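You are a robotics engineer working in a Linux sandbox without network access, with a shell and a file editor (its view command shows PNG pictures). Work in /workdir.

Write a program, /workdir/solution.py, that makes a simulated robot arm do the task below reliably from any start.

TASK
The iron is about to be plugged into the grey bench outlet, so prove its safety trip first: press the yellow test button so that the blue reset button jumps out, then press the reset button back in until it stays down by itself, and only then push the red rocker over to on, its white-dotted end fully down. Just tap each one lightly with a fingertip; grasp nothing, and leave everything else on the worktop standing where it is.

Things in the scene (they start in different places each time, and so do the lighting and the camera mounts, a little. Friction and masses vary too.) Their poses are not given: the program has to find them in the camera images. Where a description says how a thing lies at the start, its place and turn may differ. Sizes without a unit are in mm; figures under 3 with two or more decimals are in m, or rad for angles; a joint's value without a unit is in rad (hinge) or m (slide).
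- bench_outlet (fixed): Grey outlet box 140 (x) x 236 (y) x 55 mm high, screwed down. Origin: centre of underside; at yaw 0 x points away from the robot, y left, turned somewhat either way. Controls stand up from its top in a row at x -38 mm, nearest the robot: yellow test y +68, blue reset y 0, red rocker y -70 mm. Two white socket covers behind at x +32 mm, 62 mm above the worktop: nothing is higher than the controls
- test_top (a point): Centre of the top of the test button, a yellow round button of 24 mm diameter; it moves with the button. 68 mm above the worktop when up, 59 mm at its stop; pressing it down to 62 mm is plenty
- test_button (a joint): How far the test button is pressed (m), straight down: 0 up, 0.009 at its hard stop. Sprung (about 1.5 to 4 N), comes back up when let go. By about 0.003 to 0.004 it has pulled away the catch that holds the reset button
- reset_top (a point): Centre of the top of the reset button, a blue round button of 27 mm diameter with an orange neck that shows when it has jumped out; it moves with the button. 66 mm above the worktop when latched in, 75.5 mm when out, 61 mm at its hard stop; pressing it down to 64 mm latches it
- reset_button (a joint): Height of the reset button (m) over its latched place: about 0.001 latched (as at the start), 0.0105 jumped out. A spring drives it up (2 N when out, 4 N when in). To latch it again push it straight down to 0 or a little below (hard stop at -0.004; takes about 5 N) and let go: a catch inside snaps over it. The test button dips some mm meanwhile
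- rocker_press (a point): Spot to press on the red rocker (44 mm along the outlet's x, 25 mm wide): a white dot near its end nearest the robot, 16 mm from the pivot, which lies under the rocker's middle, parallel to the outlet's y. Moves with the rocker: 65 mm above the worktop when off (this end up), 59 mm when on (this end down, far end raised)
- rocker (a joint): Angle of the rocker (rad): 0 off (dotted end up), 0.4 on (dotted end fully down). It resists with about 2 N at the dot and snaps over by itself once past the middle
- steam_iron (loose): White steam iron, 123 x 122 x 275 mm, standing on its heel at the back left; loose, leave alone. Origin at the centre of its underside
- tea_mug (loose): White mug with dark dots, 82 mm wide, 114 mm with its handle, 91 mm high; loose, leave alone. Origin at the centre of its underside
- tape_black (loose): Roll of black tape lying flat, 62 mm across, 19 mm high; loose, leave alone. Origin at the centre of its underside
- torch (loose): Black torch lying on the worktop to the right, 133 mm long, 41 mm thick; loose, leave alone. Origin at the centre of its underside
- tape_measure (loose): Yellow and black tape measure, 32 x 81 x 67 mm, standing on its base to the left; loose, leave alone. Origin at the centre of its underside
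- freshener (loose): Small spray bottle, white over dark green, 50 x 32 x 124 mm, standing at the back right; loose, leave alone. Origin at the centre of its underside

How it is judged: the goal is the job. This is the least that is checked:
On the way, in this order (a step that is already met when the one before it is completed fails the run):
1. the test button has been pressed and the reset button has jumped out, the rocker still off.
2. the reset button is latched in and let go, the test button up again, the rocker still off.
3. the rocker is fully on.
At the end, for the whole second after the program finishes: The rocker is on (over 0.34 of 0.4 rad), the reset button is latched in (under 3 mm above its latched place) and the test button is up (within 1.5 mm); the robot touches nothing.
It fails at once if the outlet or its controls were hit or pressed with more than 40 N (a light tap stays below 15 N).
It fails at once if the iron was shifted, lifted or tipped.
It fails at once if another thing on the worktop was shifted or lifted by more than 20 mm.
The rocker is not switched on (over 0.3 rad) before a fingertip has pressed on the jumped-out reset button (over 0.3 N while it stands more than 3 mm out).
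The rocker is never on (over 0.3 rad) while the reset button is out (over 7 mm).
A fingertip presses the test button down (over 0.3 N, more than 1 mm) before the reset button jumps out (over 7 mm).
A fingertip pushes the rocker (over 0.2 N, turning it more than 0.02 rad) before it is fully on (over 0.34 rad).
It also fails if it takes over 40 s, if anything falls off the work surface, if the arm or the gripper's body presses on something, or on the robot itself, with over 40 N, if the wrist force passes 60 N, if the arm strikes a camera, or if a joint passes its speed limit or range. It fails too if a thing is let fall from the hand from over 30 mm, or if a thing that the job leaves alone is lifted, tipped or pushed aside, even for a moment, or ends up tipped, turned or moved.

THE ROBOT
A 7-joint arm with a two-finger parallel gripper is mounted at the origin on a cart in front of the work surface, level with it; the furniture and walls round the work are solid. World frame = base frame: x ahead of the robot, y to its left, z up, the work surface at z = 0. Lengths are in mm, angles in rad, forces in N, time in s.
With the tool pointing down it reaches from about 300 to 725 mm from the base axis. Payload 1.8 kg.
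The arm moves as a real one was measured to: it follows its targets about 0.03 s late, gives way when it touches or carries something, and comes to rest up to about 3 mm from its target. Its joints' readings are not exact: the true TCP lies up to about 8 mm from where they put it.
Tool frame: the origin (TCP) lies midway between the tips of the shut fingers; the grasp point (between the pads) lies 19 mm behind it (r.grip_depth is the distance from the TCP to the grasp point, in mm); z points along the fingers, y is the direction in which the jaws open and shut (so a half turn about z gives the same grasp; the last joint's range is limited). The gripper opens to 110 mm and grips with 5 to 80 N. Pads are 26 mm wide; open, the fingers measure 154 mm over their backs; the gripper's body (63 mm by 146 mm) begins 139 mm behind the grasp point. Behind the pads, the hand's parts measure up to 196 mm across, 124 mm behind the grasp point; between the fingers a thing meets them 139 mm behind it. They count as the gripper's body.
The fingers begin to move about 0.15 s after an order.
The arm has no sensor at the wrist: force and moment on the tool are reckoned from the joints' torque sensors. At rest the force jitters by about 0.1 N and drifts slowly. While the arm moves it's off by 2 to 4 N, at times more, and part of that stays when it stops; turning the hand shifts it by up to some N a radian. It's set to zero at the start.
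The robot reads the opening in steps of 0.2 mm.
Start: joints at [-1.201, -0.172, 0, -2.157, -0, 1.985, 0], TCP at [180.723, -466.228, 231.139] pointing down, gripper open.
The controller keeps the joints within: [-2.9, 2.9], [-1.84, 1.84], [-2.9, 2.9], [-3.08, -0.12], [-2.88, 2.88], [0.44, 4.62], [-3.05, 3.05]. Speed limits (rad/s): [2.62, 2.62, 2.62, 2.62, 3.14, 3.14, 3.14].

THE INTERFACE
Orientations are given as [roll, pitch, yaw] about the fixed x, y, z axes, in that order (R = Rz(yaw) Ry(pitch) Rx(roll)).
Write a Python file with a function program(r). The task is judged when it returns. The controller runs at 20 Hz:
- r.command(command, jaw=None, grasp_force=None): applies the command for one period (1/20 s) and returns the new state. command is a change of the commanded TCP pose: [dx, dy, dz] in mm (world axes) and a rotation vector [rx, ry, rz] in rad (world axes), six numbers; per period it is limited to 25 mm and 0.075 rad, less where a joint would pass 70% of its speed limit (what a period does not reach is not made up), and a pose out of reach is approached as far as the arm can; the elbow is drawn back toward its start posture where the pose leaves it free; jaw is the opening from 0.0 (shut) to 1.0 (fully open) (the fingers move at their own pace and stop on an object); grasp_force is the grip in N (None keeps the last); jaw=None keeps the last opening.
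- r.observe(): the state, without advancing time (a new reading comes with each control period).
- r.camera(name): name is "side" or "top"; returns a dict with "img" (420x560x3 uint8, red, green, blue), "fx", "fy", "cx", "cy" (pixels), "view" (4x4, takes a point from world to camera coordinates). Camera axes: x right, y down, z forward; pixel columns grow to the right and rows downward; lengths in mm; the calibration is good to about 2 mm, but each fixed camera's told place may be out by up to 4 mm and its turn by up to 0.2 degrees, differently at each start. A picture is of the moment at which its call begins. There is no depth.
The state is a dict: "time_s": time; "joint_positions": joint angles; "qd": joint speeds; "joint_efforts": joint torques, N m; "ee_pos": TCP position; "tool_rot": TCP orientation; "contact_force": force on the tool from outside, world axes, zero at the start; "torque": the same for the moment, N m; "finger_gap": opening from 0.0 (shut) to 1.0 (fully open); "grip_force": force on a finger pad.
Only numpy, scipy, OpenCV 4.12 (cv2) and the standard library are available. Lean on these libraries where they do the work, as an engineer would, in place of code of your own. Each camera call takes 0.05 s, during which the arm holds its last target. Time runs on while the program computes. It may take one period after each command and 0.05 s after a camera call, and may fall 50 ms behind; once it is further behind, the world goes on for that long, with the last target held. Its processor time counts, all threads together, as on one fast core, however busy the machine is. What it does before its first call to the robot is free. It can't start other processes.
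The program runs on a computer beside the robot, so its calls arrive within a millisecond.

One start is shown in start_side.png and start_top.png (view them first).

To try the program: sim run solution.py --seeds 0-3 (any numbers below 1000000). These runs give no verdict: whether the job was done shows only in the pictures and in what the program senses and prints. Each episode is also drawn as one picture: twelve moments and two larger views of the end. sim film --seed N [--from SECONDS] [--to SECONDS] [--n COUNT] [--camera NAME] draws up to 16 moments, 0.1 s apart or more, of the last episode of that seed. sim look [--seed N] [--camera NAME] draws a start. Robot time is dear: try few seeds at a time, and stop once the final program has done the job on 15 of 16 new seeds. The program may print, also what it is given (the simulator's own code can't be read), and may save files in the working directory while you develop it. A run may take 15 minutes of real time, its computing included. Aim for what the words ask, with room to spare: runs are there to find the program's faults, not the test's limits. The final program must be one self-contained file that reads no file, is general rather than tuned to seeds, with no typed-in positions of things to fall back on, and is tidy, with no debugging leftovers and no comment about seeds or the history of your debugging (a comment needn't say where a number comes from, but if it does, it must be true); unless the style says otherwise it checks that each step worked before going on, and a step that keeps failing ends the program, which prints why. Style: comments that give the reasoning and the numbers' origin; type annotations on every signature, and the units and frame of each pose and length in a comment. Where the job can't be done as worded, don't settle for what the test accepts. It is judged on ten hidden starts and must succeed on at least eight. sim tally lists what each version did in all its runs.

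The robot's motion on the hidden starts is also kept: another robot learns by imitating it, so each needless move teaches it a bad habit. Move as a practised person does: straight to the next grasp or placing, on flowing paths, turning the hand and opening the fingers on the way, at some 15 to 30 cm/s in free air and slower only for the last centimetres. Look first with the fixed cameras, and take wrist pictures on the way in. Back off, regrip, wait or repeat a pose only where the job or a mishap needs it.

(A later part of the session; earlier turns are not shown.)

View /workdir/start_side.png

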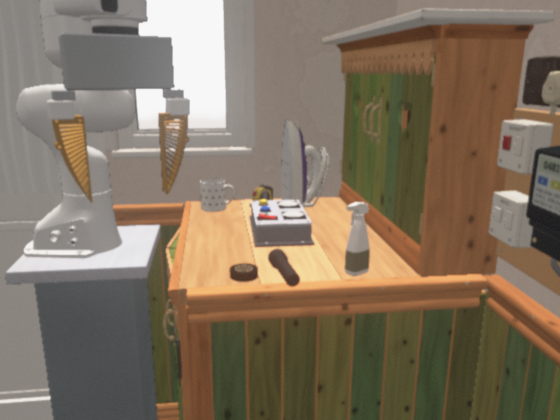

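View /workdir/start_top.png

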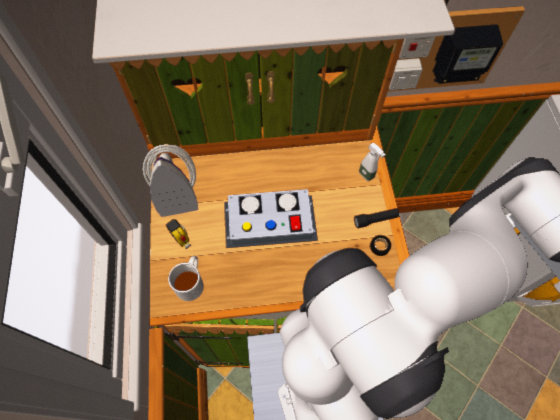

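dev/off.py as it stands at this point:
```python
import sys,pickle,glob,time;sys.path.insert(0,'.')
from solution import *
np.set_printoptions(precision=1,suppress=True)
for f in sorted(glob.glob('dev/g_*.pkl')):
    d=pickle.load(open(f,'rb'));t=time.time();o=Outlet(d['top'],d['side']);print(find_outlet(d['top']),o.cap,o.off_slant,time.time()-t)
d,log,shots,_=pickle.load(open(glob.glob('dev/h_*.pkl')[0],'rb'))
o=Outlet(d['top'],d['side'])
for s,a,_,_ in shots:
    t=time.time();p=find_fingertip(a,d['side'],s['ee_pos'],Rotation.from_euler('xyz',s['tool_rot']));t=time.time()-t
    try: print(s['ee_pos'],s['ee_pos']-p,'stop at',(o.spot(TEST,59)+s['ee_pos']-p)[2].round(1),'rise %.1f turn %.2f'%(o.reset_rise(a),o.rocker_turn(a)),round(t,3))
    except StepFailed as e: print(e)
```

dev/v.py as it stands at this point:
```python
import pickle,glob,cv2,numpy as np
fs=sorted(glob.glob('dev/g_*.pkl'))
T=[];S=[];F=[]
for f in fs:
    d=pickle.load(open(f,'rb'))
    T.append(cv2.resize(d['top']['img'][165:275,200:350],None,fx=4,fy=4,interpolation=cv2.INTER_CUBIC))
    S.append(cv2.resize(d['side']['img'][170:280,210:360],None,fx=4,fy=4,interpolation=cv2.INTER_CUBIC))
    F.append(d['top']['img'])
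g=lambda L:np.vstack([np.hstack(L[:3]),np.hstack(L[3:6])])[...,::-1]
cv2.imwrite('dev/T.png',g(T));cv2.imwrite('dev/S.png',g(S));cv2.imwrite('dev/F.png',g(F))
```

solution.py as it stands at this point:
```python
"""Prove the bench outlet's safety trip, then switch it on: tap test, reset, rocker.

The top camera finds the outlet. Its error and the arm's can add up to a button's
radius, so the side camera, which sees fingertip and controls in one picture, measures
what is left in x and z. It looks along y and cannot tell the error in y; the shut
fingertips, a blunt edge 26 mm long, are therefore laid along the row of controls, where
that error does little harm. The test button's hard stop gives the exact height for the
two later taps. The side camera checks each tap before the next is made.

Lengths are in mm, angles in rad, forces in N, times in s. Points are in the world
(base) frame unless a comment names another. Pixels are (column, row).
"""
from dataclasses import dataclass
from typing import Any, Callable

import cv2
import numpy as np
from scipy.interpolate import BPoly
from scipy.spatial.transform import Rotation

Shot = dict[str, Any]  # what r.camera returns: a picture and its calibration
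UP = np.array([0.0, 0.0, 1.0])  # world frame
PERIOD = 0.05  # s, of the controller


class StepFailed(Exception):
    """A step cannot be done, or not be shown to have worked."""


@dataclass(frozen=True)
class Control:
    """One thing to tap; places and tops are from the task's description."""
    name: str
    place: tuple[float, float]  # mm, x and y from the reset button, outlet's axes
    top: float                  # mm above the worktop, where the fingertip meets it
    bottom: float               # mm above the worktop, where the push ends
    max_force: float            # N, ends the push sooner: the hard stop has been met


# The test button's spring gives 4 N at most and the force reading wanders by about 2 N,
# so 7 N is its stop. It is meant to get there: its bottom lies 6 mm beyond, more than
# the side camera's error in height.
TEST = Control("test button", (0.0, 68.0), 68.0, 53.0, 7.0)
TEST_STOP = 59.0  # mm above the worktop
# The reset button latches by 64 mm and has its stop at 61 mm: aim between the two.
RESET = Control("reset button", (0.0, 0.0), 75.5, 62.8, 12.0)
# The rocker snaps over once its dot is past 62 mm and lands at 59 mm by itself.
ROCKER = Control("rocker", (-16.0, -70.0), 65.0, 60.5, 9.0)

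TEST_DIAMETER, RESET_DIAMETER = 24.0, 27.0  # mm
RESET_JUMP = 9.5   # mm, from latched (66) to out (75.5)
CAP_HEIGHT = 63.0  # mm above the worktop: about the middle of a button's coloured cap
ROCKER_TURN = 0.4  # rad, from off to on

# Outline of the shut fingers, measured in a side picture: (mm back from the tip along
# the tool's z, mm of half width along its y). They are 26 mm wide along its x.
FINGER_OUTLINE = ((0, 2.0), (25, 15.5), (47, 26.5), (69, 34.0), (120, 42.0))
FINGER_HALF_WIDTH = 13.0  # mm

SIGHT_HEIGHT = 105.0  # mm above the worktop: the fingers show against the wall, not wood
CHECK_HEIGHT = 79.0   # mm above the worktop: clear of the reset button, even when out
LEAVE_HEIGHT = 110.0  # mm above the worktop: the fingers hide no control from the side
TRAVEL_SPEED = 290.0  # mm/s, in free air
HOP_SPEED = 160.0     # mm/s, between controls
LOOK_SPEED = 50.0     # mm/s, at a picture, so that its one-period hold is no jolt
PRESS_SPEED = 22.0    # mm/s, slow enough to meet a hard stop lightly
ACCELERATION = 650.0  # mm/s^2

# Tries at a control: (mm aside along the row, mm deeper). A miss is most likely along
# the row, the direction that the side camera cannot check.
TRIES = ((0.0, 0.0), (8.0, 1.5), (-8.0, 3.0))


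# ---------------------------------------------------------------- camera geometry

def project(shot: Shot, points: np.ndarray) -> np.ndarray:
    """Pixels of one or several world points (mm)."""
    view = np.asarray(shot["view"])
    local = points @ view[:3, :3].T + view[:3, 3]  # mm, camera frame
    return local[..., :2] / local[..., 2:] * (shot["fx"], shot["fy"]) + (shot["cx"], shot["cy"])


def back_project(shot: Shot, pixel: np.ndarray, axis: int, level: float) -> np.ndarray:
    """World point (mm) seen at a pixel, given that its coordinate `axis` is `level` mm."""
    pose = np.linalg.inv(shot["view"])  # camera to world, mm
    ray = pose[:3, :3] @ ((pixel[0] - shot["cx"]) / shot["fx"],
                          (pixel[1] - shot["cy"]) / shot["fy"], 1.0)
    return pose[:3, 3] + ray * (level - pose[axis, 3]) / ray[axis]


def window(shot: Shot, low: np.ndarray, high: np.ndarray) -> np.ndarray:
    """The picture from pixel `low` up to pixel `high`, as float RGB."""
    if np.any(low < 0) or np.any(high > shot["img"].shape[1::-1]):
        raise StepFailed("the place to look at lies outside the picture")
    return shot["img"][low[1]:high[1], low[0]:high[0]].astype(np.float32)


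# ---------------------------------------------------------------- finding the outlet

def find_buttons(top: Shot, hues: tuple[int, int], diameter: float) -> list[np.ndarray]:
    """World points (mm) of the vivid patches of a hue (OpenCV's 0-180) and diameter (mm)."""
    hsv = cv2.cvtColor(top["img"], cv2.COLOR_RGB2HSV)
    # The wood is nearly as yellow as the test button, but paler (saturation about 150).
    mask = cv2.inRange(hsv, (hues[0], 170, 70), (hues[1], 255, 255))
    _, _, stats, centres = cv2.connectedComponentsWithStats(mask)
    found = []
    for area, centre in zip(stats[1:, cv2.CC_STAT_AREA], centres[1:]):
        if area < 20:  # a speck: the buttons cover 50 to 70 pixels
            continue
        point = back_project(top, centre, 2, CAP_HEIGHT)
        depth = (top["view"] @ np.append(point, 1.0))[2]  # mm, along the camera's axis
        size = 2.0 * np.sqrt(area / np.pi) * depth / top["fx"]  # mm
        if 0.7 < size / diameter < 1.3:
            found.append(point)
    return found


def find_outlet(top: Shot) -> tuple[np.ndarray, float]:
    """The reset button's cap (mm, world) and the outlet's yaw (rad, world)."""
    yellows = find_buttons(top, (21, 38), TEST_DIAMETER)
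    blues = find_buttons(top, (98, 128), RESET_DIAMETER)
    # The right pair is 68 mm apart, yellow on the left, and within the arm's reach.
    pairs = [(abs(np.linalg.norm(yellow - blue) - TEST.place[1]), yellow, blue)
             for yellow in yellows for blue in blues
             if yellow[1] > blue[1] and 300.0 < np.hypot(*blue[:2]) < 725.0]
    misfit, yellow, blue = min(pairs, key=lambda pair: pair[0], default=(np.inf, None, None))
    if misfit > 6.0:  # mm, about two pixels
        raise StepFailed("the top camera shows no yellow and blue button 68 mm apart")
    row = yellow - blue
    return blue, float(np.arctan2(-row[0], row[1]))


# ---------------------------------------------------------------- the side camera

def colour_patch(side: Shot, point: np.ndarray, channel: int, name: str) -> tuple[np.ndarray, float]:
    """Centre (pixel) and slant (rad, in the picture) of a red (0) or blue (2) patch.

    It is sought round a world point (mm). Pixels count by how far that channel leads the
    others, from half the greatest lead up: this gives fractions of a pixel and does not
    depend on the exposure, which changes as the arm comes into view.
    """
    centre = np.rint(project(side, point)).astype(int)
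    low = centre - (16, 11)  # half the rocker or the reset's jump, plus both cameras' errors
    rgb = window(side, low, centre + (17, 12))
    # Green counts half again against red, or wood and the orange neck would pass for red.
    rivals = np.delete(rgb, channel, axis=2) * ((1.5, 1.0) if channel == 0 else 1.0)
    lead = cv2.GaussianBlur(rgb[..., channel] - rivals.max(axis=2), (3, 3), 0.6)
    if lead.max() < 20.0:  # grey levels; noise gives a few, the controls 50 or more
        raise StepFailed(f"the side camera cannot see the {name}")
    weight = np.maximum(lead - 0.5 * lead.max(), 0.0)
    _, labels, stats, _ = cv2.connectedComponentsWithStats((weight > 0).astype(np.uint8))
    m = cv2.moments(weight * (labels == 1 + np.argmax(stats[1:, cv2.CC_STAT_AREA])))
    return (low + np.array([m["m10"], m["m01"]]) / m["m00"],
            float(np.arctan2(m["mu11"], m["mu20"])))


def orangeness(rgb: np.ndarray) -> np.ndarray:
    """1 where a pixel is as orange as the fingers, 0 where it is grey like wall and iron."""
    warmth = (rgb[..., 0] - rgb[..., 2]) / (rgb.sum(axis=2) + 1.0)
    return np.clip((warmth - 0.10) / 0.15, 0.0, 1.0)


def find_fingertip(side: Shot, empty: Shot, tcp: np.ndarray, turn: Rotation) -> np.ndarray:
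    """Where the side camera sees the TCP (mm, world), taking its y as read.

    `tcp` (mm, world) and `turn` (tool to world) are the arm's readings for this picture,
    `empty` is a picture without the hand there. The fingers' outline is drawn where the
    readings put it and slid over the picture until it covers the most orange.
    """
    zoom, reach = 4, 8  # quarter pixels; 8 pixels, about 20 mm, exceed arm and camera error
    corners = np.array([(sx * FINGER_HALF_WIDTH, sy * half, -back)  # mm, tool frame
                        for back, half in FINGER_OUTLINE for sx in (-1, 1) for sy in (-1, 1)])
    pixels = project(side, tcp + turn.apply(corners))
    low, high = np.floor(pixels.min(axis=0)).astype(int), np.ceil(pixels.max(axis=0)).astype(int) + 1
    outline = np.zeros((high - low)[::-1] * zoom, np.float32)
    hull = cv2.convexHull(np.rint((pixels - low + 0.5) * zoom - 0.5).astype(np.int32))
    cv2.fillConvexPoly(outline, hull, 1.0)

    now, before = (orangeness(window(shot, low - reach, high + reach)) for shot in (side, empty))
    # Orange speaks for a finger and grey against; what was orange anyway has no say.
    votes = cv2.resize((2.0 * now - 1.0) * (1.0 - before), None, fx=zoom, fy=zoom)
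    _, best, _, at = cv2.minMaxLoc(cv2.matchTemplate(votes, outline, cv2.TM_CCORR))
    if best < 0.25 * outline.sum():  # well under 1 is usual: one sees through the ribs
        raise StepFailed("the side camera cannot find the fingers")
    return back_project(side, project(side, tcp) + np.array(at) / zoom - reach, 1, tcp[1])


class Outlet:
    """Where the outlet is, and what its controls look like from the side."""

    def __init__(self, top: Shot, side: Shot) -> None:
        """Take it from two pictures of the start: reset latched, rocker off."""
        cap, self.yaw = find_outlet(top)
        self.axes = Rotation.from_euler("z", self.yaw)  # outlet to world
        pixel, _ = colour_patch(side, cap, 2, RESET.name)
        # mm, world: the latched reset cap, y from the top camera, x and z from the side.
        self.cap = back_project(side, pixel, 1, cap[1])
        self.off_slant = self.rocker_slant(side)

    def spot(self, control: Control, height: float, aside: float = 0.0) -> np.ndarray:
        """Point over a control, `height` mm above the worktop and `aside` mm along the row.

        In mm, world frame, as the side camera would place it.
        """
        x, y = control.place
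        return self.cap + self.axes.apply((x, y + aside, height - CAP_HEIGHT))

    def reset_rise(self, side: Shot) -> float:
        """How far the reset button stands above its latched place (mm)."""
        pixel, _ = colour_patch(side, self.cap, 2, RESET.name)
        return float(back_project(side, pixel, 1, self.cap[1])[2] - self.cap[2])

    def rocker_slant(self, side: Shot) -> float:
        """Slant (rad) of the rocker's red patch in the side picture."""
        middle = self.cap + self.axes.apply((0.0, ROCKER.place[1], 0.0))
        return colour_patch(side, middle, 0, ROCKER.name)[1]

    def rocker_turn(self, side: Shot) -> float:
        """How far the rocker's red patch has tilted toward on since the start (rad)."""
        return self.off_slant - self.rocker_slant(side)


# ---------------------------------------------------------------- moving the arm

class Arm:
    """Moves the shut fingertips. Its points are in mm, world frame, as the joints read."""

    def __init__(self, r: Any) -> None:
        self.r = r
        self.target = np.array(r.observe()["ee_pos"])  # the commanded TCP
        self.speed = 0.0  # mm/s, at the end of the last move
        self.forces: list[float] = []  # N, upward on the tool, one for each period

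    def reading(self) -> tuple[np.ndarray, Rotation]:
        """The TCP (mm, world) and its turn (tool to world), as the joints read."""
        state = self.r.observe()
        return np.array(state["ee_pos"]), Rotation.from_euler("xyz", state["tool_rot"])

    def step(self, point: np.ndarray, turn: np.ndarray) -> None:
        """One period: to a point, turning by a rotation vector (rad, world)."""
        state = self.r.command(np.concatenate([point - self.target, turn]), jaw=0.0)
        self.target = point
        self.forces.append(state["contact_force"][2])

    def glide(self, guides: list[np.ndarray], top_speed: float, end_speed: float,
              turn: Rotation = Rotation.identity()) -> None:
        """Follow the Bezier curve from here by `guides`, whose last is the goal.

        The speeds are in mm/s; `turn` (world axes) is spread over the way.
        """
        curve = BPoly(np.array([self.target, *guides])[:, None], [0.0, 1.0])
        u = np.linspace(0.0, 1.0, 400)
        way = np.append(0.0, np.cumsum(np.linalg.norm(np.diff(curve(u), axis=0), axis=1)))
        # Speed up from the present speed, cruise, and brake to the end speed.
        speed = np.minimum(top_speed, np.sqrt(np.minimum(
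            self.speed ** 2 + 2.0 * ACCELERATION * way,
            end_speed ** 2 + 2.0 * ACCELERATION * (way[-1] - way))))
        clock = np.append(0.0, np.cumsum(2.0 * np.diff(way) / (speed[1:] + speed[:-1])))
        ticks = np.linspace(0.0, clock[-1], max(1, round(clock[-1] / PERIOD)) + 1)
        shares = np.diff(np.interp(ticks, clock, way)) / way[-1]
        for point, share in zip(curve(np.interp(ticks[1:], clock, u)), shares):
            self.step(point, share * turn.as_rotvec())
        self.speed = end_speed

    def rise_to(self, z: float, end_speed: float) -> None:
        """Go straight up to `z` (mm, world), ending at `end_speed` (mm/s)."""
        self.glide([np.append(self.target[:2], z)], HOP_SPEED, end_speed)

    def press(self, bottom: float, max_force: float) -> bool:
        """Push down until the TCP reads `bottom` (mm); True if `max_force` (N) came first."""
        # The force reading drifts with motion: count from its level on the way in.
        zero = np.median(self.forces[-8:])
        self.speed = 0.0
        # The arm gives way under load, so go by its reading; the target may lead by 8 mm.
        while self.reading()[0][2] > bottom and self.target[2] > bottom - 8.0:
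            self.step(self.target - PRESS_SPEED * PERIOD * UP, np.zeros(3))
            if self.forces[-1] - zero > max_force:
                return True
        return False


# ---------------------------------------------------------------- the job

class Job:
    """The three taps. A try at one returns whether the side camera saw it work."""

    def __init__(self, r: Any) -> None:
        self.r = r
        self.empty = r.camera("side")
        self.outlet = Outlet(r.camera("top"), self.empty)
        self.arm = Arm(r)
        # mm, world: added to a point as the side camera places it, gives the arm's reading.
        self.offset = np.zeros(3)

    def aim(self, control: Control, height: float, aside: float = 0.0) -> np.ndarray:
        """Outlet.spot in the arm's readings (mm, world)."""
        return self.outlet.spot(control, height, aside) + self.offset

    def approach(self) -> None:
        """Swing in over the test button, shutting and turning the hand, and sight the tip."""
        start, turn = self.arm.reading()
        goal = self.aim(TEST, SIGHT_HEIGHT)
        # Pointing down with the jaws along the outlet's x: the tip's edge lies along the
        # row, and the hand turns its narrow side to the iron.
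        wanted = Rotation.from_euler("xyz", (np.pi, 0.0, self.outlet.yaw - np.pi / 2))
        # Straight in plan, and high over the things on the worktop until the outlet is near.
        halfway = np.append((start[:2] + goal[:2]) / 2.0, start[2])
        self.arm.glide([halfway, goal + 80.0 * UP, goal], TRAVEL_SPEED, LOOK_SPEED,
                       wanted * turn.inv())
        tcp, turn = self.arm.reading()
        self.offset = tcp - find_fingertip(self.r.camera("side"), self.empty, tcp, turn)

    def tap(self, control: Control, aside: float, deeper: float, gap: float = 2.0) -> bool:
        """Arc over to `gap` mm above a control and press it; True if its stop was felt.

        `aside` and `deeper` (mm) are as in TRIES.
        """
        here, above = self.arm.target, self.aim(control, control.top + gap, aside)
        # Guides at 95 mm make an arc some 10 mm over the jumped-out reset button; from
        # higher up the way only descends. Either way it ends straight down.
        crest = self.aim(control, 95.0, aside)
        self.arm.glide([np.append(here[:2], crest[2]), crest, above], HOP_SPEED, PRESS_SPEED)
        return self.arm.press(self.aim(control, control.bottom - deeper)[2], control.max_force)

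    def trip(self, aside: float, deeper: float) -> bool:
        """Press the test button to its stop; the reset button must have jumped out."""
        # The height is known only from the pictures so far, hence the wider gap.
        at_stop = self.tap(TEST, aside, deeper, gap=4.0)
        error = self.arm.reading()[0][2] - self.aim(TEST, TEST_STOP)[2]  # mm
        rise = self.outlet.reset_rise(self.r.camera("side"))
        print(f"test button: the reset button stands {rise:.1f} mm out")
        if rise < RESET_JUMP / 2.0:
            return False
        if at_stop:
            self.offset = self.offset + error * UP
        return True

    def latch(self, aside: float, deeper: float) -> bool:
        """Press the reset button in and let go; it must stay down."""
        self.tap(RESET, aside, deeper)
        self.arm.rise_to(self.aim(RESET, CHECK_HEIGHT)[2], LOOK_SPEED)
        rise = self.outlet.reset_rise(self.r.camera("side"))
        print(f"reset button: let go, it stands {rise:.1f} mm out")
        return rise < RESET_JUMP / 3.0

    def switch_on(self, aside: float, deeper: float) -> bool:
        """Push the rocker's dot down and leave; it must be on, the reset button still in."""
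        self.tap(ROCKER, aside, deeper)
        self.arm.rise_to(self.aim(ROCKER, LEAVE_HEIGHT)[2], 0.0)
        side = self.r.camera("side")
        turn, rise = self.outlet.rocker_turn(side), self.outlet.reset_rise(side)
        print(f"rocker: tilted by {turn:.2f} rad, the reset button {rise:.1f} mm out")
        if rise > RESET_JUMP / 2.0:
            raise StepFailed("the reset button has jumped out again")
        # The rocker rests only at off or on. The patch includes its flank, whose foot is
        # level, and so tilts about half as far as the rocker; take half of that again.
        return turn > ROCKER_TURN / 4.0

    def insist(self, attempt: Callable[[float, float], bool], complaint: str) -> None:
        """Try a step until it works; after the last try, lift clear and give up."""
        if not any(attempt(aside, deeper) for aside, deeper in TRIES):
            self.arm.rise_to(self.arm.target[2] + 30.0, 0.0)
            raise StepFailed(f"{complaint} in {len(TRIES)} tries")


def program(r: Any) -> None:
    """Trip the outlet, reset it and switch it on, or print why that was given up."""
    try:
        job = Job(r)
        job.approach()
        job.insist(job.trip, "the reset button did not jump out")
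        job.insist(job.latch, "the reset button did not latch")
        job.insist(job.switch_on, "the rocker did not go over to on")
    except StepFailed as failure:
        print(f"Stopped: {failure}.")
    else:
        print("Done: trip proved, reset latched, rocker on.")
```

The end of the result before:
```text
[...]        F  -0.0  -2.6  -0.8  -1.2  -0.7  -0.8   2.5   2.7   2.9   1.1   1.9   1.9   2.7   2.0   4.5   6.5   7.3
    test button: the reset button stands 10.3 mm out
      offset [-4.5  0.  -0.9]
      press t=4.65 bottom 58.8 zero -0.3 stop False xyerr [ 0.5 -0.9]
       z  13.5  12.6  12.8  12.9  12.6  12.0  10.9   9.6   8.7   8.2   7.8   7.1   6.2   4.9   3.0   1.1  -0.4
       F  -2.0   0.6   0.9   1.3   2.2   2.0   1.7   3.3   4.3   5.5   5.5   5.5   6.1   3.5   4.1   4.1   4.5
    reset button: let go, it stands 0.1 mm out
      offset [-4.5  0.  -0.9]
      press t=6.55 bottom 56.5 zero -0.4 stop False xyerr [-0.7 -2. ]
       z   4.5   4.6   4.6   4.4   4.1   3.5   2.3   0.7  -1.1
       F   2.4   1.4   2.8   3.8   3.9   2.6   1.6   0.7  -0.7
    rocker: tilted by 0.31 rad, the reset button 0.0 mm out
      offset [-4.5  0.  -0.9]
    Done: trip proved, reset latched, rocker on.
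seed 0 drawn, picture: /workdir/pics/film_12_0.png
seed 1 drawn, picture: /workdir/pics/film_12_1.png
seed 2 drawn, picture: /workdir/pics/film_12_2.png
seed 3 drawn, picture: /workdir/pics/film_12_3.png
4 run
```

```bash
cd /workdir; python3 - <<'E'
s=open('solution.py').read()
s=s.replace('''ACCELERATION = 650.0  # mm/s^2
''','''ACCELERATION = 650.0  # mm/s^2
EASE = 5.0            # 1/s, extra speed allowed per mm still to go; more makes the arm bob
''')
s=s.replace('''        # Speed up from the present speed, cruise, and brake to the end speed.
        speed = np.minimum(top_speed, np.sqrt(np.minimum(
            self.speed ** 2 + 2.0 * ACCELERATION * way,
            end_speed ** 2 + 2.0 * ACCELERATION * (way[-1] - way))))
''','''        left = way[-1] - way
        # Speed up from the present speed, cruise, brake, and ease into the end speed.
        speed = np.min([np.sqrt(self.speed ** 2 + 2.0 * ACCELERATION * way),
                        np.sqrt(end_speed ** 2 + 2.0 * ACCELERATION * left),
                        max(end_speed, PRESS_SPEED) + EASE * left], axis=0).clip(max=top_speed)
''')
s=s.replace('75.5, 62.8, 12.0)','75.5, 62.8, 13.0)').replace('(8.0, 1.5), (-8.0, 3.0)','(8.0, 2.0), (-8.0, 4.0)')
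s=s.replace("# The reset button latches by 64 mm and has its stop at 61 mm: aim between the two.","# The reset button latches by 64 mm and has its stop at 61 mm: aim between the two. On\n# the way, pushing the catch aside was measured to read up to 10 N.")
open('solution.py','w').write(s)
E
rm dev/r_*; cat solution.py dev/wrap.txt > dev/logged.py; sim run dev/logged.py --seeds 4-7
cat > dev/v4.py <<'E'
import sys,pickle,glob;sys.path.insert(0,'.')
from solution import *
rows=[]
for f in sorted(glob.glob('dev/r_*.pkl')):
    log,shots,cap=pickle.load(open(f,'rb'));R=[]
    for n,s,c in shots:
        if n!='side':continue
        o=project(c,cap).astype(int)-[28,45];R.append(cv2.resize(c['img'][o[1]:o[1]+65,o[0]:o[0]+56],None,fx=6,fy=6,interpolation=cv2.INTER_CUBIC))
    rows.append(np.hstack(R[:5]))
cv2.imwrite('dev/S.png',np.vstack(rows)[...,::-1])
t=np.array([s['time_s'] for _,s in log]);P=np.array([s['ee_pos'] for _,s in log])
print(np.c_[t[1:],P[1:],np.linalg.norm(np.diff(P,axis=0),axis=1)/np.diff(t)].round(2)[::2].tolist())
E
python3 dev/v4.py
```

View /workdir/dev/S.png

```text
seed 4: ran (9.45 s)
  peaks (forces smoothed over 0.04 s; joint_speed as a share of its limit): {'wrist_N': 7.8, 'joint_speed': 0.33}
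  printed:
      cap [529.3 -43.6  60.3] yaw -0.28 offset [-3.3  0.  -2. ]
      press t=3.35 bottom 48.3 zero 0.0 stop True xyerr [ 0.1 -1.6]
       z  19.7  19.1  18.2  17.0  15.7  15.1  14.8  14.3  13.5  11.9  10.1   8.4   7.2   6.8
       F   2.0   1.7   1.7   0.6   4.3   4.8   5.0   5.4   4.0   4.3   4.1   2.1   4.4   9.2
    test button: the reset button stands 9.7 mm out
      offset [-3.3  0.  -1.2]
      press t=5.00 bottom 58.9 zero 0.7 stop False xyerr [-0.  -1.5]
       z  15.2  13.9  12.9  12.4  12.2  11.7  10.8   9.6   8.7   8.2   7.7   7.0   6.1   4.7   2.8   0.9  -0.6
       F  -0.9  -0.5   1.3   1.3   2.3   3.0   4.0   5.2   6.4   6.7   7.9   7.9   7.2   4.5   5.6   4.6   4.1
    reset button: let go, it stands 0.1 mm out
      offset [-3.3  0.  -1.2]
      press t=7.00 bottom 56.6 zero 0.6 stop False xyerr [-0.5 -1.3]
       z   6.7   6.0   5.8   5.7   5.3   4.6   3.4   1.6  -0.6
       F   0.1   2.7   4.2   4.6   5.9   6.0   4.6   2.3   0.4
    rocker: tilted by 0.32 rad, the reset button 0.1 mm out
      offset [-3.3  0.  -1.2]
    Done: trip proved, reset latched, rocker on.
seed 5: ran (9.6 s)
  peaks (forces smoothed over 0.04 s; joint_speed as a share of its limit): {'wrist_N': 8.37, 'joint_speed': 0.31}
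  printed:
      cap [453.3  36.7  65.6] yaw -0.11 offset [-1.5 -0.  -6.3]
      press t=3.45 bottom 49.4 zero 0.8 stop True xyerr [ 0.  -1.1]
       z  20.8  19.7  18.2  16.6  15.2  14.5  14.3  14.1  13.4  12.3  10.5   8.7   7.2   6.2   5.9
       F  -0.8  -2.1  -0.8   0.0   2.7   3.9   3.9   4.6   5.4   3.5   3.2   3.3   4.3   6.0   8.7
    test button: the reset button stands 9.3 mm out
      offset [-1.5 -0.  -6.4]
      press t=5.15 bottom 59.1 zero 1.0 stop False xyerr [-0.  -0.7]
       z  15.2  13.9  13.0  12.6  12.3  11.7  10.7   9.5   8.7   8.1   7.5   6.7   5.7   4.2   2.5   0.7  -0.6
       F   1.1   1.3   3.7   2.6   3.2   2.5   1.8   5.1   5.2   5.8   5.9   6.7   7.8   4.5   5.6   4.9   5.1
    reset button: let go, it stands 0.0 mm out
      offset [-1.5 -0.  -6.4]
      press t=7.15 bottom 56.8 zero 0.1 stop False xyerr [-0.2 -0.6]
       z   6.8   6.1   5.8   5.6   5.2   4.5   3.2   1.4  -0.7
       F   0.0   2.4   4.0   4.1   6.0   5.0   4.0   2.4   1.0
    rocker: tilted by 0.29 rad, the reset button 0.0 mm out
      offset [-1.5 -0.  -6.4]
    Done: trip proved, reset latched, rocker on.
seed 6: ran (9.95 s)
  peaks (forces smoothed over 0.04 s; joint_speed as a share of its limit): {'wrist_N': 11.56, 'joint_speed': 0.34}
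  printed:
      cap [517.5 105.   66.1] yaw -0.05 offset [-6.6  0.  -7.3]
      press t=3.75 bottom 48.8 zero 0.1 stop True xyerr [ 0.4 -1.9]
       z  20.3  19.3  18.0  16.6  15.4  14.9  14.6  14.1  13.4  12.1  10.3   8.6   7.2   6.4   6.3
       F   0.7   0.4  -1.3  -0.1   2.2   3.4   4.4   4.7   4.8   3.2   3.3   3.9   3.9   6.9   8.1
    test button: the reset button stands 9.6 mm out
      offset [-6.6  0.  -7. ]
      press t=5.45 bottom 58.9 zero 1.2 stop False xyerr [ 0.1 -1.5]
       z  15.4  14.1  13.0  12.3  12.0  11.5  10.7   9.6   8.8   8.2   7.7   6.9   6.0   4.6   2.8   1.0  -0.6
       F   1.0   1.5   2.7   2.6   2.8   3.1   3.7   5.3   5.4   5.8   5.7   5.9   7.0   6.1   5.7   4.7   5.8
    reset button: let go, it stands -0.0 mm out
      offset [-6.6  0.  -7. ]
      press t=7.45 bottom 56.6 zero 1.4 stop True xyerr [-0.1 -1.4]
       z   6.8   6.0   5.3   5.1   4.9   4.5   3.9   2.5   0.5  -1.8
       F  -0.8  -0.1   3.1   3.8   4.9   7.3   4.9   3.2   1.4   9.2
    rocker: tilted by 0.28 rad, the reset button 0.0 mm out
      offset [-6.6  0.  -7. ]
    Done: trip proved, reset latched, rocker on.
seed 7: ran (9.7 s)
  peaks (forces smoothed over 0.04 s; joint_speed as a share of its limit): {'wrist_N': 9.13, 'joint_speed': 0.31}
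  printed:
      cap [517.6  65.   63.6] yaw 0.10 offset [-0.6 -0.  -5.8]
      press t=3.60 bottom 47.8 zero 1.5 stop True xyerr [ 0.  -1.3]
       z  19.6  19.1  18.2  17.0  16.1  15.6  15.1  14.4  13.0  11.3   9.6   8.3   7.5   7.4
       F  -0.1  -0.2  -1.5  -1.0   1.0   2.1   3.0   1.3   1.6   1.2   3.0   2.5   6.5   7.7
    test button: the reset button stands 10.5 mm out
      offset [-0.6 -0.  -4.4]
      press t=5.25 bottom 58.9 zero 1.2 stop False xyerr [-0.  -1.3]
       z  15.0  13.9  13.1  12.6  12.2  11.6  10.7   9.5   8.7   8.2   7.7   7.0   6.0   4.6   2.8   0.9  -0.6
       F  -0.5  -0.5   1.8   2.0   2.1   1.6   2.3   5.0   5.5   6.4   7.9   7.3   7.1   6.2   5.1   4.8   5.2
    reset button: let go, it stands 0.4 mm out
      offset [-0.6 -0.  -4.4]
      press t=7.25 bottom 56.6 zero 1.5 stop False xyerr [-0.5 -1.5]
       z   6.7   6.1   5.9   5.7   5.3   4.6   3.3   1.4  -0.8
       F   0.6   2.8   3.3   4.7   6.2   5.3   3.6   2.4   0.3
    rocker: tilted by 0.34 rad, the reset button 0.4 mm out
      offset [-0.6 -0.  -4.4]
    Done: trip proved, reset latched, rocker on.
seed 4 drawn, picture: /workdir/pics/film_16_4.png
seed 5 drawn, picture: /workdir/pics/film_16_5.png
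seed 6 drawn, picture: /workdir/pics/film_16_6.png
seed 7 drawn, picture: /workdir/pics/film_16_7.png
4 run
[[0.2, 180.85, -464.99, 230.38, 9.71], [0.3, 184.44, -461.24, 230.2, 73.2], [0.4, 193.82, -449.53, 230.11, 173.46], [0.5, 207.35, -431.87, 230.58, 236.4], [0.6, 223.69, -409.9, 230.55, 285.72], [0.7, 241.7, -385.36, 229.68, 306.48], [0.8, 259.3, -361.82, 228.54, 289.01], [0.9, 276.16, -339.28, 226.99, 281.25], [1.0, 293.37, -316.46, 225.09, 288.66], [1.1, 310.93, -293.21, 223.01, 292.32], [1.2, 328.2, -270.11, 220.63, 288.23], [1.3, 345.36, -247.26, 217.84, 287.11], [1.4, 362.17, -224.32, 215.02, 285.08], [1.5, 378.67, -201.08, 211.63, 287.67], [1.6, 395.48, -178.13, 206.9, 288.5], [1.7, 412.92, -155.69, 202.2, 287.87], [1.8, 430.3, -132.82, 197.31, 294.2], [1.9, 447.51, -109.07, 191.68, 296.94], [2.0, 464.14, -86.69, 185.16, 285.32], [2.1, 480.8, -64.53, 177.59, 287.81], [2.2, 497.23, -42.68, 168.74, 287.27], [2.3, 513.2, -21.3, 158.15, 287.09], [2.4, 528.26, -1.07, 144.91, 283.25], [2.5, 540.06, 15.0, 129.06, 241.09], [2.6, 545.93, 21.98, 114.3, 150.97], [2.7, 547.85, 21.56, 105.63, 71.6], [2.85, 547.92, 20.84, 101.48, 19.8], [2.95, 546.72, 21.19, 96.35, 75.38], [3.05, 544.01, 21.5, 82.51, 153.58], [3.15, 543.72, 21.4, 71.13, 91.89], [3.25, 544.82, 20.81, 68.48, 14.52], [3.35, 544.82, 20.79, 67.95, 7.74], [3.45, 544.61, 20.61, 66.51, 18.12], [3.55, 544.75, 20.23, 64.02, 24.99], [3.65, 544.68, 20.23, 63.05, 6.36], [3.75, 544.6, 20.22, 61.78, 16.71], [3.85, 544.64, 20.2, 58.34, 37.6], [3.95, 544.68, 20.18, 55.45, 24.43], [4.1, 544.85, 20.17, 55.19, 1.34], [4.2, 545.18, 20.09, 56.5, 20.2], [4.3, 545.72, 17.86, 64.07, 105.66], [4.4, 543.38, 6.5, 78.32, 205.2], [4.5, 538.46, -10.51, 88.11, 195.97], [4.6, 532.06, -26.83, 87.28, 173.82], [4.7, 528.12, -38.98, 82.79, 118.51], [4.8, 526.64, -44.49, 79.9, 48.93], [4.9, 525.69, -45.68, 77.2, 30.13], [5.0, 525.81, -45.32, 74.09, 31.34], [5.1, 526.11, -45.06, 71.75, 20.17], [5.2, 526.05, -45.1, 71.06, 4.99], [5.3, 526.01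, -45.12, 69.67, 17.94], [5.4, 526.07, -45.16, 67.58, 17.62], [5.5, 526.04, -45.14, 66.54, 10.02], [5.6, 526.03, -45.15, 64.92, 18.45], [5.7, 526.02, -45.13, 61.69, 37.1], [5.8, 526.01, -45.13, 58.27, 30.58], [5.9, 526.27, -45.15, 57.85, 8.06], [6.0, 526.44, -45.22, 63.26, 73.83], [6.1, 527.94, -45.55, 73.77, 107.27], [6.25, 526.3, -46.42, 80.09, 26.68], [6.35, 522.67, -55.24, 83.25, 133.02], [6.45, 513.67, -72.99, 87.26, 216.46], [6.55, 502.59, -89.4, 86.35, 186.69], [6.65, 495.62, -100.61, 80.28, 135.97], [6.75, 491.64, -106.88, 73.03, 92.04], [6.85, 490.85, -108.09, 67.48, 49.55], [6.95, 491.37, -108.03, 64.26, 27.46], [7.05, 491.49, -108.01, 62.58, 14.19], [7.15, 491.47, -108.03, 62.22, 3.26], [7.25, 491.32, -107.98, 61.21, 13.01], [7.35, 490.89, -107.85, 58.17, 36.96], [7.45, 491.43, -107.99, 54.45, 31.27], [7.55, 492.14, -108.16, 57.34, 39.67], [7.65, 493.27, -108.58, 65.48, 102.0], [7.75, 493.49, -108.86, 82.34, 186.13], [7.85, 493.0, -108.65, 98.43, 139.62], [7.95, 491.9, -108.27, 103.69, 28.27], [8.05, 491.88, -108.36, 104.01, 4.75]]
```

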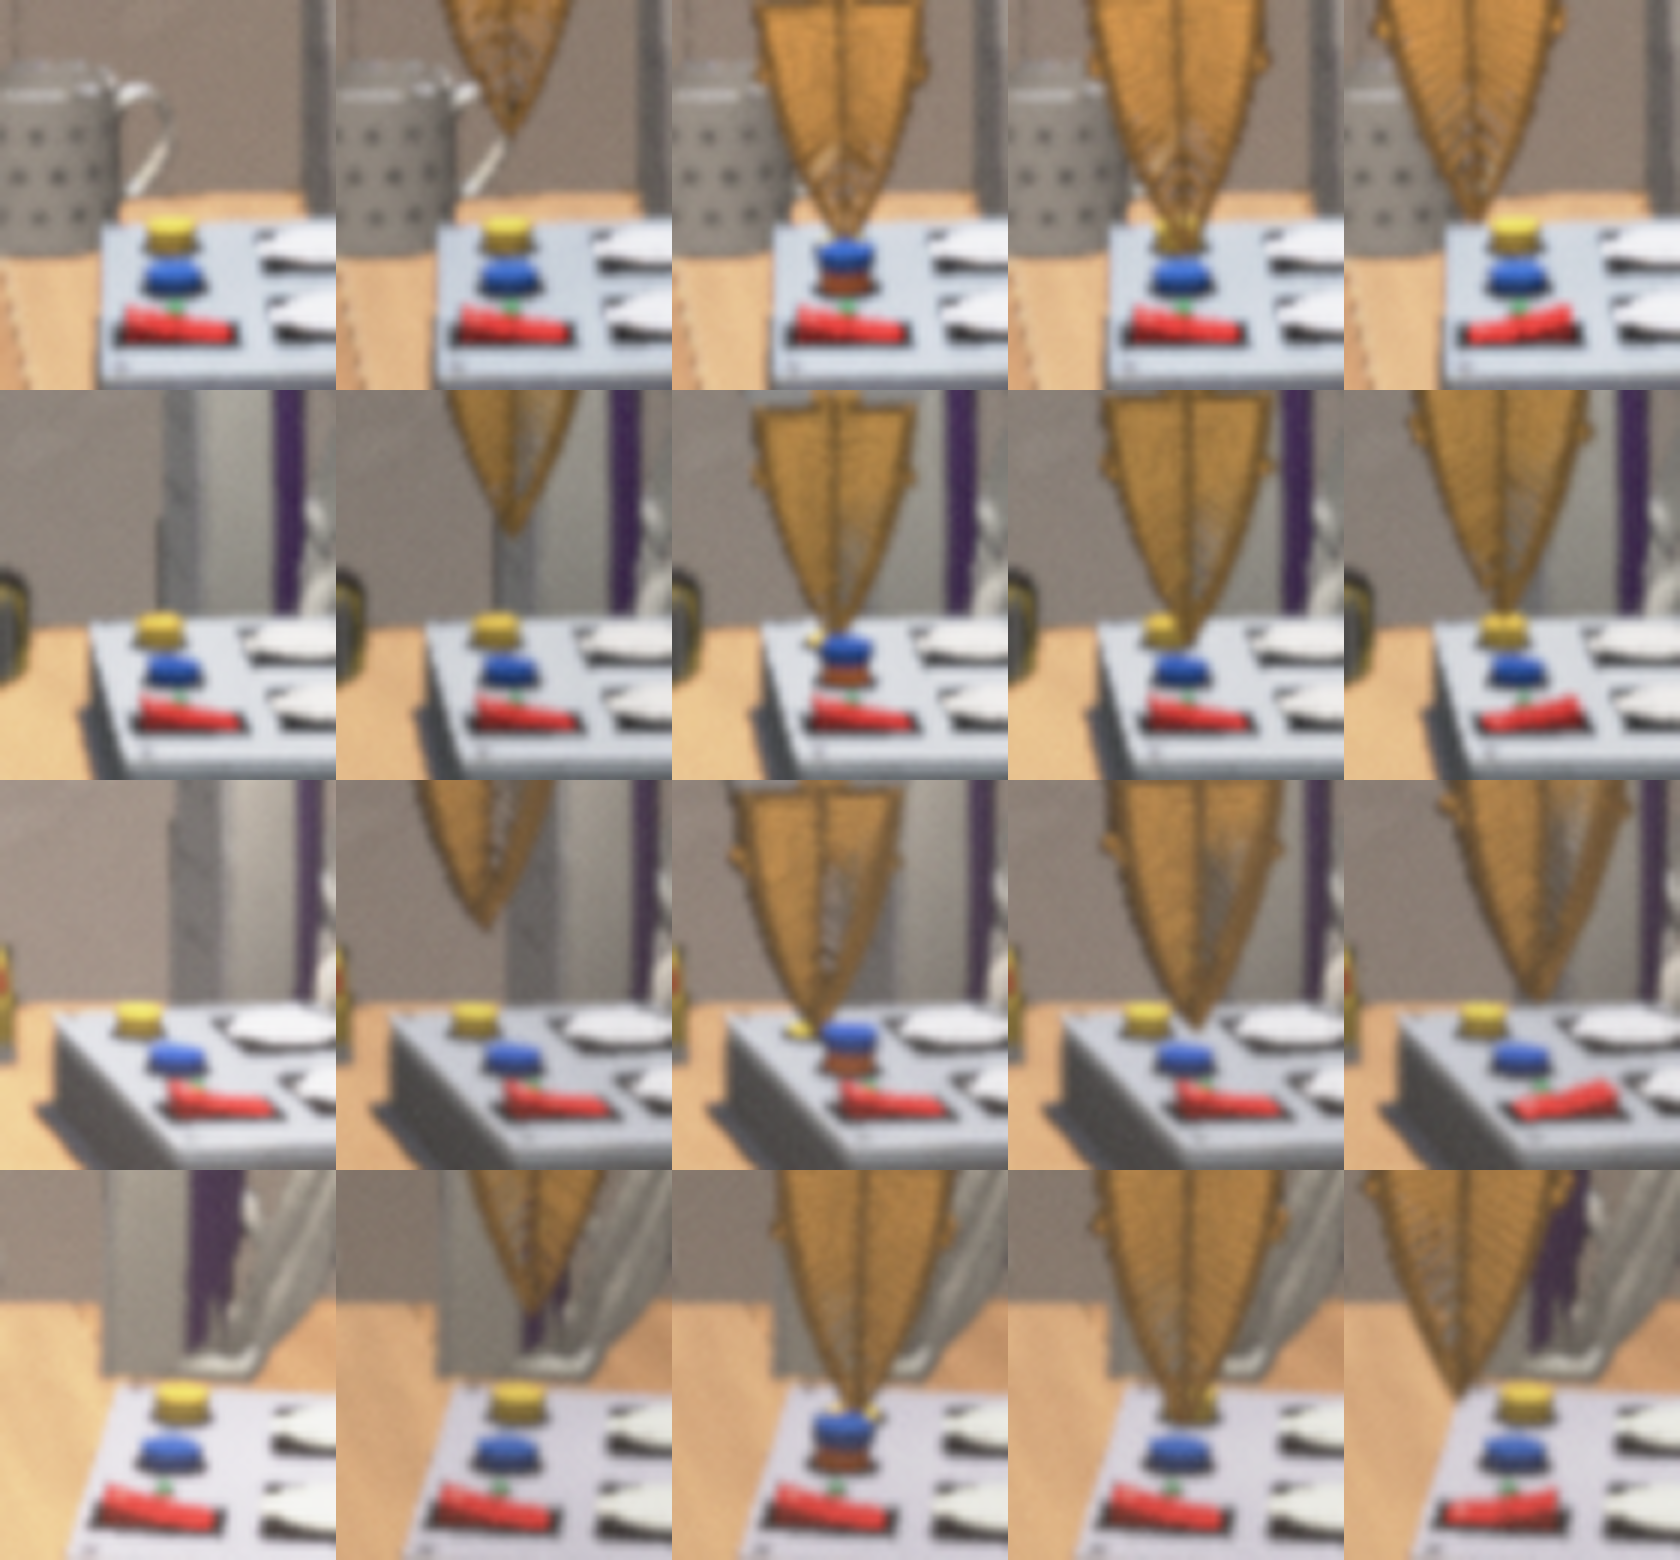

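```bash
cd /workdir; python3 - <<'E'
s=open('solution.py').read()
def rep(a,b):
    global s
    assert a in s,a
    s=s.replace(a,b)
rep('65.0, 60.5, 9.0)','65.0, 61.0, 9.0)')
rep("# The rocker snaps over once its dot is past 62 mm and lands at 59 mm by itself.","# The rocker snaps over once its dot is past 62 mm and lands at 59 mm by itself. The arm\n# runs on by a millimetre or two as it gives way, so a deeper push would knock on its stop.")
rep("ROCKER_TURN = 0.4  # rad, from off to on\n","ROCKER_TILT = 0.28  # rad, typical change of its patch's slant from off to on, as measured\n")
rep('''        # The rocker rests only at off or on. The patch includes its flank, whose foot is
        # level, and so tilts about half as far as the rocker; take half of that again.
        return turn > ROCKER_TURN / 4.0
''','''        return turn > ROCKER_TILT / 2.0  # it rests only at off or on, so halfway decides
''')
rep('''        """Try a step until it works; after the last try, lift clear and give up."""
        if not any(attempt(aside, deeper) for aside, deeper in TRIES):
            self.arm.rise_to(self.arm.target[2] + 30.0, 0.0)
            raise StepFailed(f"{complaint} in {len(TRIES)} tries")
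''','''        """Try a step until it works; if it has to be given up, lift 30 mm clear first."""
        try:
            if not any(attempt(aside, deeper) for aside, deeper in TRIES):
                raise StepFailed(f"{complaint} in {len(TRIES)} tries")
        except StepFailed:
            self.arm.rise_to(self.arm.target[2] + 30.0, 0.0)
            raise
''')
rep("RESET_JUMP = 9.5   # mm","RESET_JUMP = 9.5    # mm");rep("CAP_HEIGHT = 63.0  # mm","CAP_HEIGHT = 63.0   # mm")
open('solution.py','w').write(s)
t=s.replace("    if lead.max() < 20.0","    M['lead%d'%channel].append(lead.max())\n    if lead.max() < 20.0").replace("    if best <","    M['fit'].append(best/outline.sum())\n    if best <").replace("            found.append(point)","            found.append(point);M['area%d'%diameter].append(area);M['size%d'%diameter].append(size/diameter)").replace("    if misfit >","    M['misfit'].append(misfit);M['pairs'].append(len(pairs))\n    if misfit >")
import collections,glob,pickle
M=collections.defaultdict(list);g={'M':M,'__name__':'__main__'};exec(t,g)
for f in glob.glob('dev/g_*.pkl'):
    d=pickle.load(open(f,'rb'));g['Outlet'](d['top'],d['side'])
for f in glob.glob('dev/r_*.pkl'):
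    log,sh,cap=pickle.load(open(f,'rb'));o=g['Outlet'](sh[1][2],sh[0][2]);st=sh[2][1]
    g['find_fingertip'](sh[2][2],sh[0][2],st['ee_pos'],g['Rotation'].from_euler('xyz',st['tool_rot']))
    for _,_,c in sh[3:]:o.reset_rise(c);o.rocker_turn(c)
for k,v in M.items():print(k,len(v),round(float(min(v)),2),round(float(max(v)),2))
E
cat solution.py dev/wrap.txt > dev/fault.py; cat >> dev/fault.py <<'E'
_tap=Job.tap;_seen=set()
def _t(self,c,aside,deeper,**k):
    if c.name not in _seen:
        _seen.add(c.name);deeper={"test button":-15,"reset button":-6,"rocker":-5.5}[c.name]
    return _tap(self,c,aside,deeper,**k)
Job.tap=_t
E
sim run dev/fault.py --seeds 8
```

```text
area24 46 21.0 104.0
size24 46 0.72 1.23
area27 10 39.0 64.0
size27 10 0.76 0.95
misfit 10 0.07 0.67
pairs 10 3.0 7.0
lead2 22 68.09 89.2
lead0 22 87.94 120.72
fit 4 0.27 0.6
seed 8: ran (13.85 s)
  peaks (forces smoothed over 0.04 s; joint_speed as a share of its limit): {'wrist_N': 14.42, 'joint_speed': 0.28}
  printed:
      cap [478.9  20.5  63.5] yaw 0.06 offset [-4.2 -0.  -3.3]
      press t=3.40 bottom 65.2 zero -0.5 stop False xyerr [-0.1 -0.9]
       z   5.3   4.7   3.5   2.0   0.4  -0.9
       F   1.0   0.8   1.3   0.6  -0.1   3.9
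    test button: the reset button stands -0.0 mm out
      press t=4.35 bottom 48.2 zero -0.3 stop True xyerr [-0.2 -0.6]
       z  18.0  18.5  18.9  18.7  18.1  17.1  15.8  14.8  14.2  13.5  12.4  11.0   9.6   8.4   7.4   6.9
       F  -0.6   0.8   0.8  -0.2   1.0   1.0   4.2   5.5   5.1   3.6   2.6   3.9   4.9   4.7   5.1  11.1
    test button: the reset button stands 9.7 mm out
      offset [-4.2 -0.  -4.3]
      press t=6.15 bottom 64.9 zero 0.4 stop False xyerr [-0.  -0.7]
       z   8.9   7.9   7.2   6.7   6.4   5.7   4.7   3.5   2.7   2.2   1.6   0.9  -0.1
       F  -0.8  -0.8   1.3   2.6   2.9   2.8   2.7   5.8   6.2   6.1   6.4   6.8   7.6
    reset button: let go, it stands 8.9 mm out
      press t=7.55 bottom 56.9 zero -0.3 stop True xyerr [ 0.1 -1.2]
       z  15.3  15.0  15.1  15.1  14.8  14.0  12.8  11.5  10.6  10.2   9.7   9.0   8.0   6.5   4.6   2.8   1.4   0.5   0.1   0.1   0.0  -0.2
       F   2.3   3.9   4.2   4.2   4.4   5.0   5.0   6.8   7.4   7.9   8.9   9.8   9.1   6.0   4.2   5.2   5.5   5.9  10.7  10.9  12.3  15.0
    reset button: let go, it stands -0.0 mm out
      offset [-4.2 -0.  -4.3]
      press t=9.90 bottom 62.6 zero 0.8 stop False xyerr [ 0.1 -0.7]
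       z   0.7   0.2  -0.0
       F  -0.1   1.9   2.6
    rocker: tilted by 0.00 rad, the reset button -0.0 mm out
      press t=11.35 bottom 55.1 zero -0.5 stop True xyerr [ 0.  -0.8]
       z   9.5   8.6   7.3   6.7   6.2   5.4   4.1   2.4   0.6  -0.6
       F   0.7  -0.6   3.7   3.3   3.0   3.9   2.5   2.4   1.6  13.8
    rocker: tilted by 0.33 rad, the reset button 0.0 mm out
      offset [-4.2 -0.  -4.3]
    Done: trip proved, reset latched, rocker on.
seed 8 drawn, picture: /workdir/pics/film_17_8.png
1 run
```

```bash
cd /workdir; cp solution.py dev/prev.py; python3 - <<'E'
s=open('solution.py').read()
def rep(a,b):
    global s
    assert a in s,a
    s=s.replace(a,b)
rep('''def find_buttons(top: Shot, hues: tuple[int, int], diameter: float) -> list[np.ndarray]:
    """World points (mm) of the vivid patches of a hue (OpenCV's 0-180) and diameter (mm)."""
''','''def find_buttons(top: Shot, hues: tuple[int, int], saturation: int,
                 diameter: float) -> list[np.ndarray]:
    """World points (mm) of the patches of a colour (OpenCV's HSV) and a diameter (mm)."""
''')
rep('''    # The wood is nearly as yellow as the test button, but paler (saturation about 150).
    mask = cv2.inRange(hsv, (hues[0], 170, 70)''','''    mask = cv2.inRange(hsv, (hues[0], saturation, 70)''')
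rep("the buttons cover 50 to 70 pixels","the buttons cover some 50 to 70 pixels")
rep("0.7 < size / diameter < 1.3","0.6 < size / diameter < 1.4")
rep('''    yellows = find_buttons(top, (21, 38), TEST_DIAMETER)
    blues = find_buttons(top, (98, 128), RESET_DIAMETER)
    # The right pair is 68 mm apart, yellow on the left, and within the arm's reach.
''','''    # The wood is nearly as yellow as the test button, but paler (saturation about 150).
    yellows = find_buttons(top, (21, 38), 170, TEST_DIAMETER)
    blues = find_buttons(top, (98, 128), 130, RESET_DIAMETER)
    # The right pair is 68 mm apart and within the arm's reach, with yellow to the left
    # (within 45 degrees of +y), where only the outlet's grey top can be mistaken for it.
''')
rep("with yellow to the left\n    # (within 45 degrees of +y), where only the outlet's grey top can be mistaken for it.","with yellow to the left\n    # (within 45 degrees of +y), which rules out yellowish wood in front of the outlet.")
rep('''             if yellow[1] > blue[1] and 300.0 < np.hypot(*blue[:2]) < 725.0]''','''             if yellow[1] - blue[1] > abs(yellow[0] - blue[0])
             and 300.0 < np.hypot(*blue[:2]) < 725.0]''')
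rep('''    # Orange speaks for''','''    # One sees through the fingers' ribs: fill those gaps, up to about 10 pixels wide.
    now = cv2.morphologyEx(now, cv2.MORPH_CLOSE, np.ones((1, 11), np.uint8),
                           borderType=cv2.BORDER_REPLICATE)
    # Orange speaks for''')
rep('''best < 0.25 * outline.sum():  # well under 1 is usual: one sees through the ribs''','''best < 0.1 * outline.sum():  # the outline is not mostly orange anywhere''')
rep('75.5, 62.8, 13.0)','75.5, 62.8, 12.0)');rep('(8.0, 2.0), (-8.0, 4.0)','(8.0, 1.0), (-8.0, 3.0)')
open('solution.py','w').write(s)
E
for i in $(seq 20 43); do sim look --seed $i --camera top; done | tail -2; ls pics | head -60
cat > dev/m.py <<'E'
import collections,glob,pickle,cv2,numpy as np,sys
sys.path.insert(0,'dev');import prev
s=open('solution.py').read()
t=s.replace("    if best <","    M['fit'].append(best/outline.sum())\n    if best <").replace("    if misfit >","    M['misfit'].append(misfit);M['pairs'].append(len(pairs))\n    if misfit >").replace("            found.append(point)","            found.append(point);M['size%d'%diameter].append(size/diameter)")
M=collections.defaultdict(list);g={'M':M,'__name__':'__main__'};exec(t,g)
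for f in glob.glob('dev/r_*.pkl'):
    log,sh,cap=pickle.load(open(f,'rb'));st=sh[2][1];a=(sh[2][2],sh[0][2],st['ee_pos'],g['Rotation'].from_euler('xyz',st['tool_rot']))
    print((g['find_fingertip'](*a)-prev.find_fingertip(*a)).round(1), g['find_outlet'](sh[1][2])[1]-prev.find_outlet(sh[1][2])[1])
c=dict(sh[1][2])
for f in sorted(glob.glob('pics/look*top*')+glob.glob('pics/*top*look*')):
    im=cv2.imread(f)[...,::-1].copy();assert im.shape[:2]==(420,560),im.shape
    c['img']=im;p,y=g['find_outlet'](c);print(f,p.round(),round(y,2))
for k,v in M.items():print(k,len(v),round(float(min(v)),2),round(float(max(v)),2))
E
python3 dev/m.py
```

```text
picture: /workdir/pics/look_23.png
picture: /workdir/pics/look_24.png
film_12_0.png
film_12_1.png
film_12_2.png
film_12_3.png
film_16_4.png
film_16_5.png
film_16_6.png
film_16_7.png
film_17_8.png
film_7_0.png
film_8_1.png
look_1.png
look_10.png
look_11.png
look_12.png
look_13.png
look_14.png
look_15.png
look_16.png
look_17.png
look_18.png
look_19.png
look_2.png
look_20.png
look_21.png
look_22.png
look_23.png
look_24.png
look_3.png
look_4.png
look_5.png
look_6.png
look_7.png
look_8.png
look_9.png
[-0.   0.   0.7] -0.005708521346704576
[0. 0. 0.] 0.004056075523235891
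[0. 0. 0.] 0.007398100010290218
[0.  0.  0.7] 0.009187342820295964
[0. 0. 0.] 0.0028355955415476086
fit 5 0.45 0.68
size24 30 0.61 1.36
size27 5 0.9 1.01
misfit 5 0.07 0.46
pairs 5 1.0 1.0
```

```bash
cd /workdir; sed -i "s#glob.glob('pics/look\*top\*')+glob.glob('pics/\*top\*look\*')#glob.glob('pics/look_*')#" dev/m.py; python3 dev/m.py
```

```text
[-0.   0.   0.7] -0.005708521346704576
[0. 0. 0.] 0.004056075523235891
[0. 0. 0.] 0.007398100010290218
[0.  0.  0.7] 0.009187342820295964
[0. 0. 0.] 0.0028355955415476086
pics/look_1.png [484. -74.  63.] 0.12
pics/look_10.png [465. -76.  63.] -0.04
pics/look_11.png [454. -29.  63.] -0.34
pics/look_12.png [493. -33.  63.] 0.16
pics/look_13.png [446. -37.  63.] -0.09
pics/look_14.png [466.  18.  63.] -0.11
pics/look_15.png [446.  -0.  63.] 0.02
pics/look_16.png [432.  62.  63.] 0.18
pics/look_17.png [455.  28.  63.] -0.03
pics/look_18.png [435. -36.  63.] 0.02
pics/look_19.png [471. -90.  63.] -0.11
pics/look_2.png [471. 130.  63.] -0.6
pics/look_20.png [498.  50.  63.] -0.35
pics/look_21.png [464.  67.  63.] -0.66
pics/look_22.png [452.  -5.  63.] 0.1
pics/look_23.png [464.  46.  63.] 0.38
pics/look_24.png [437.  19.  63.] 0.19
pics/look_3.png [ 432. -137.   63.] -0.45
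pics/look_4.png [516. -16.  63.] -0.74
pics/look_5.png [444. 100.  63.] -0.09
pics/look_6.png [497.  24.  63.] 0.02
pics/look_7.png [511. -52.  63.] -0.15
pics/look_8.png [499. -64.  63.] -0.26
pics/look_9.png [497.  40.  63.] -0.7
fit 5 0.45 0.68
size24 210 0.61 1.4
size27 29 0.79 1.01
misfit 29 0.07 2.6
pairs 29 1.0 4.0
```

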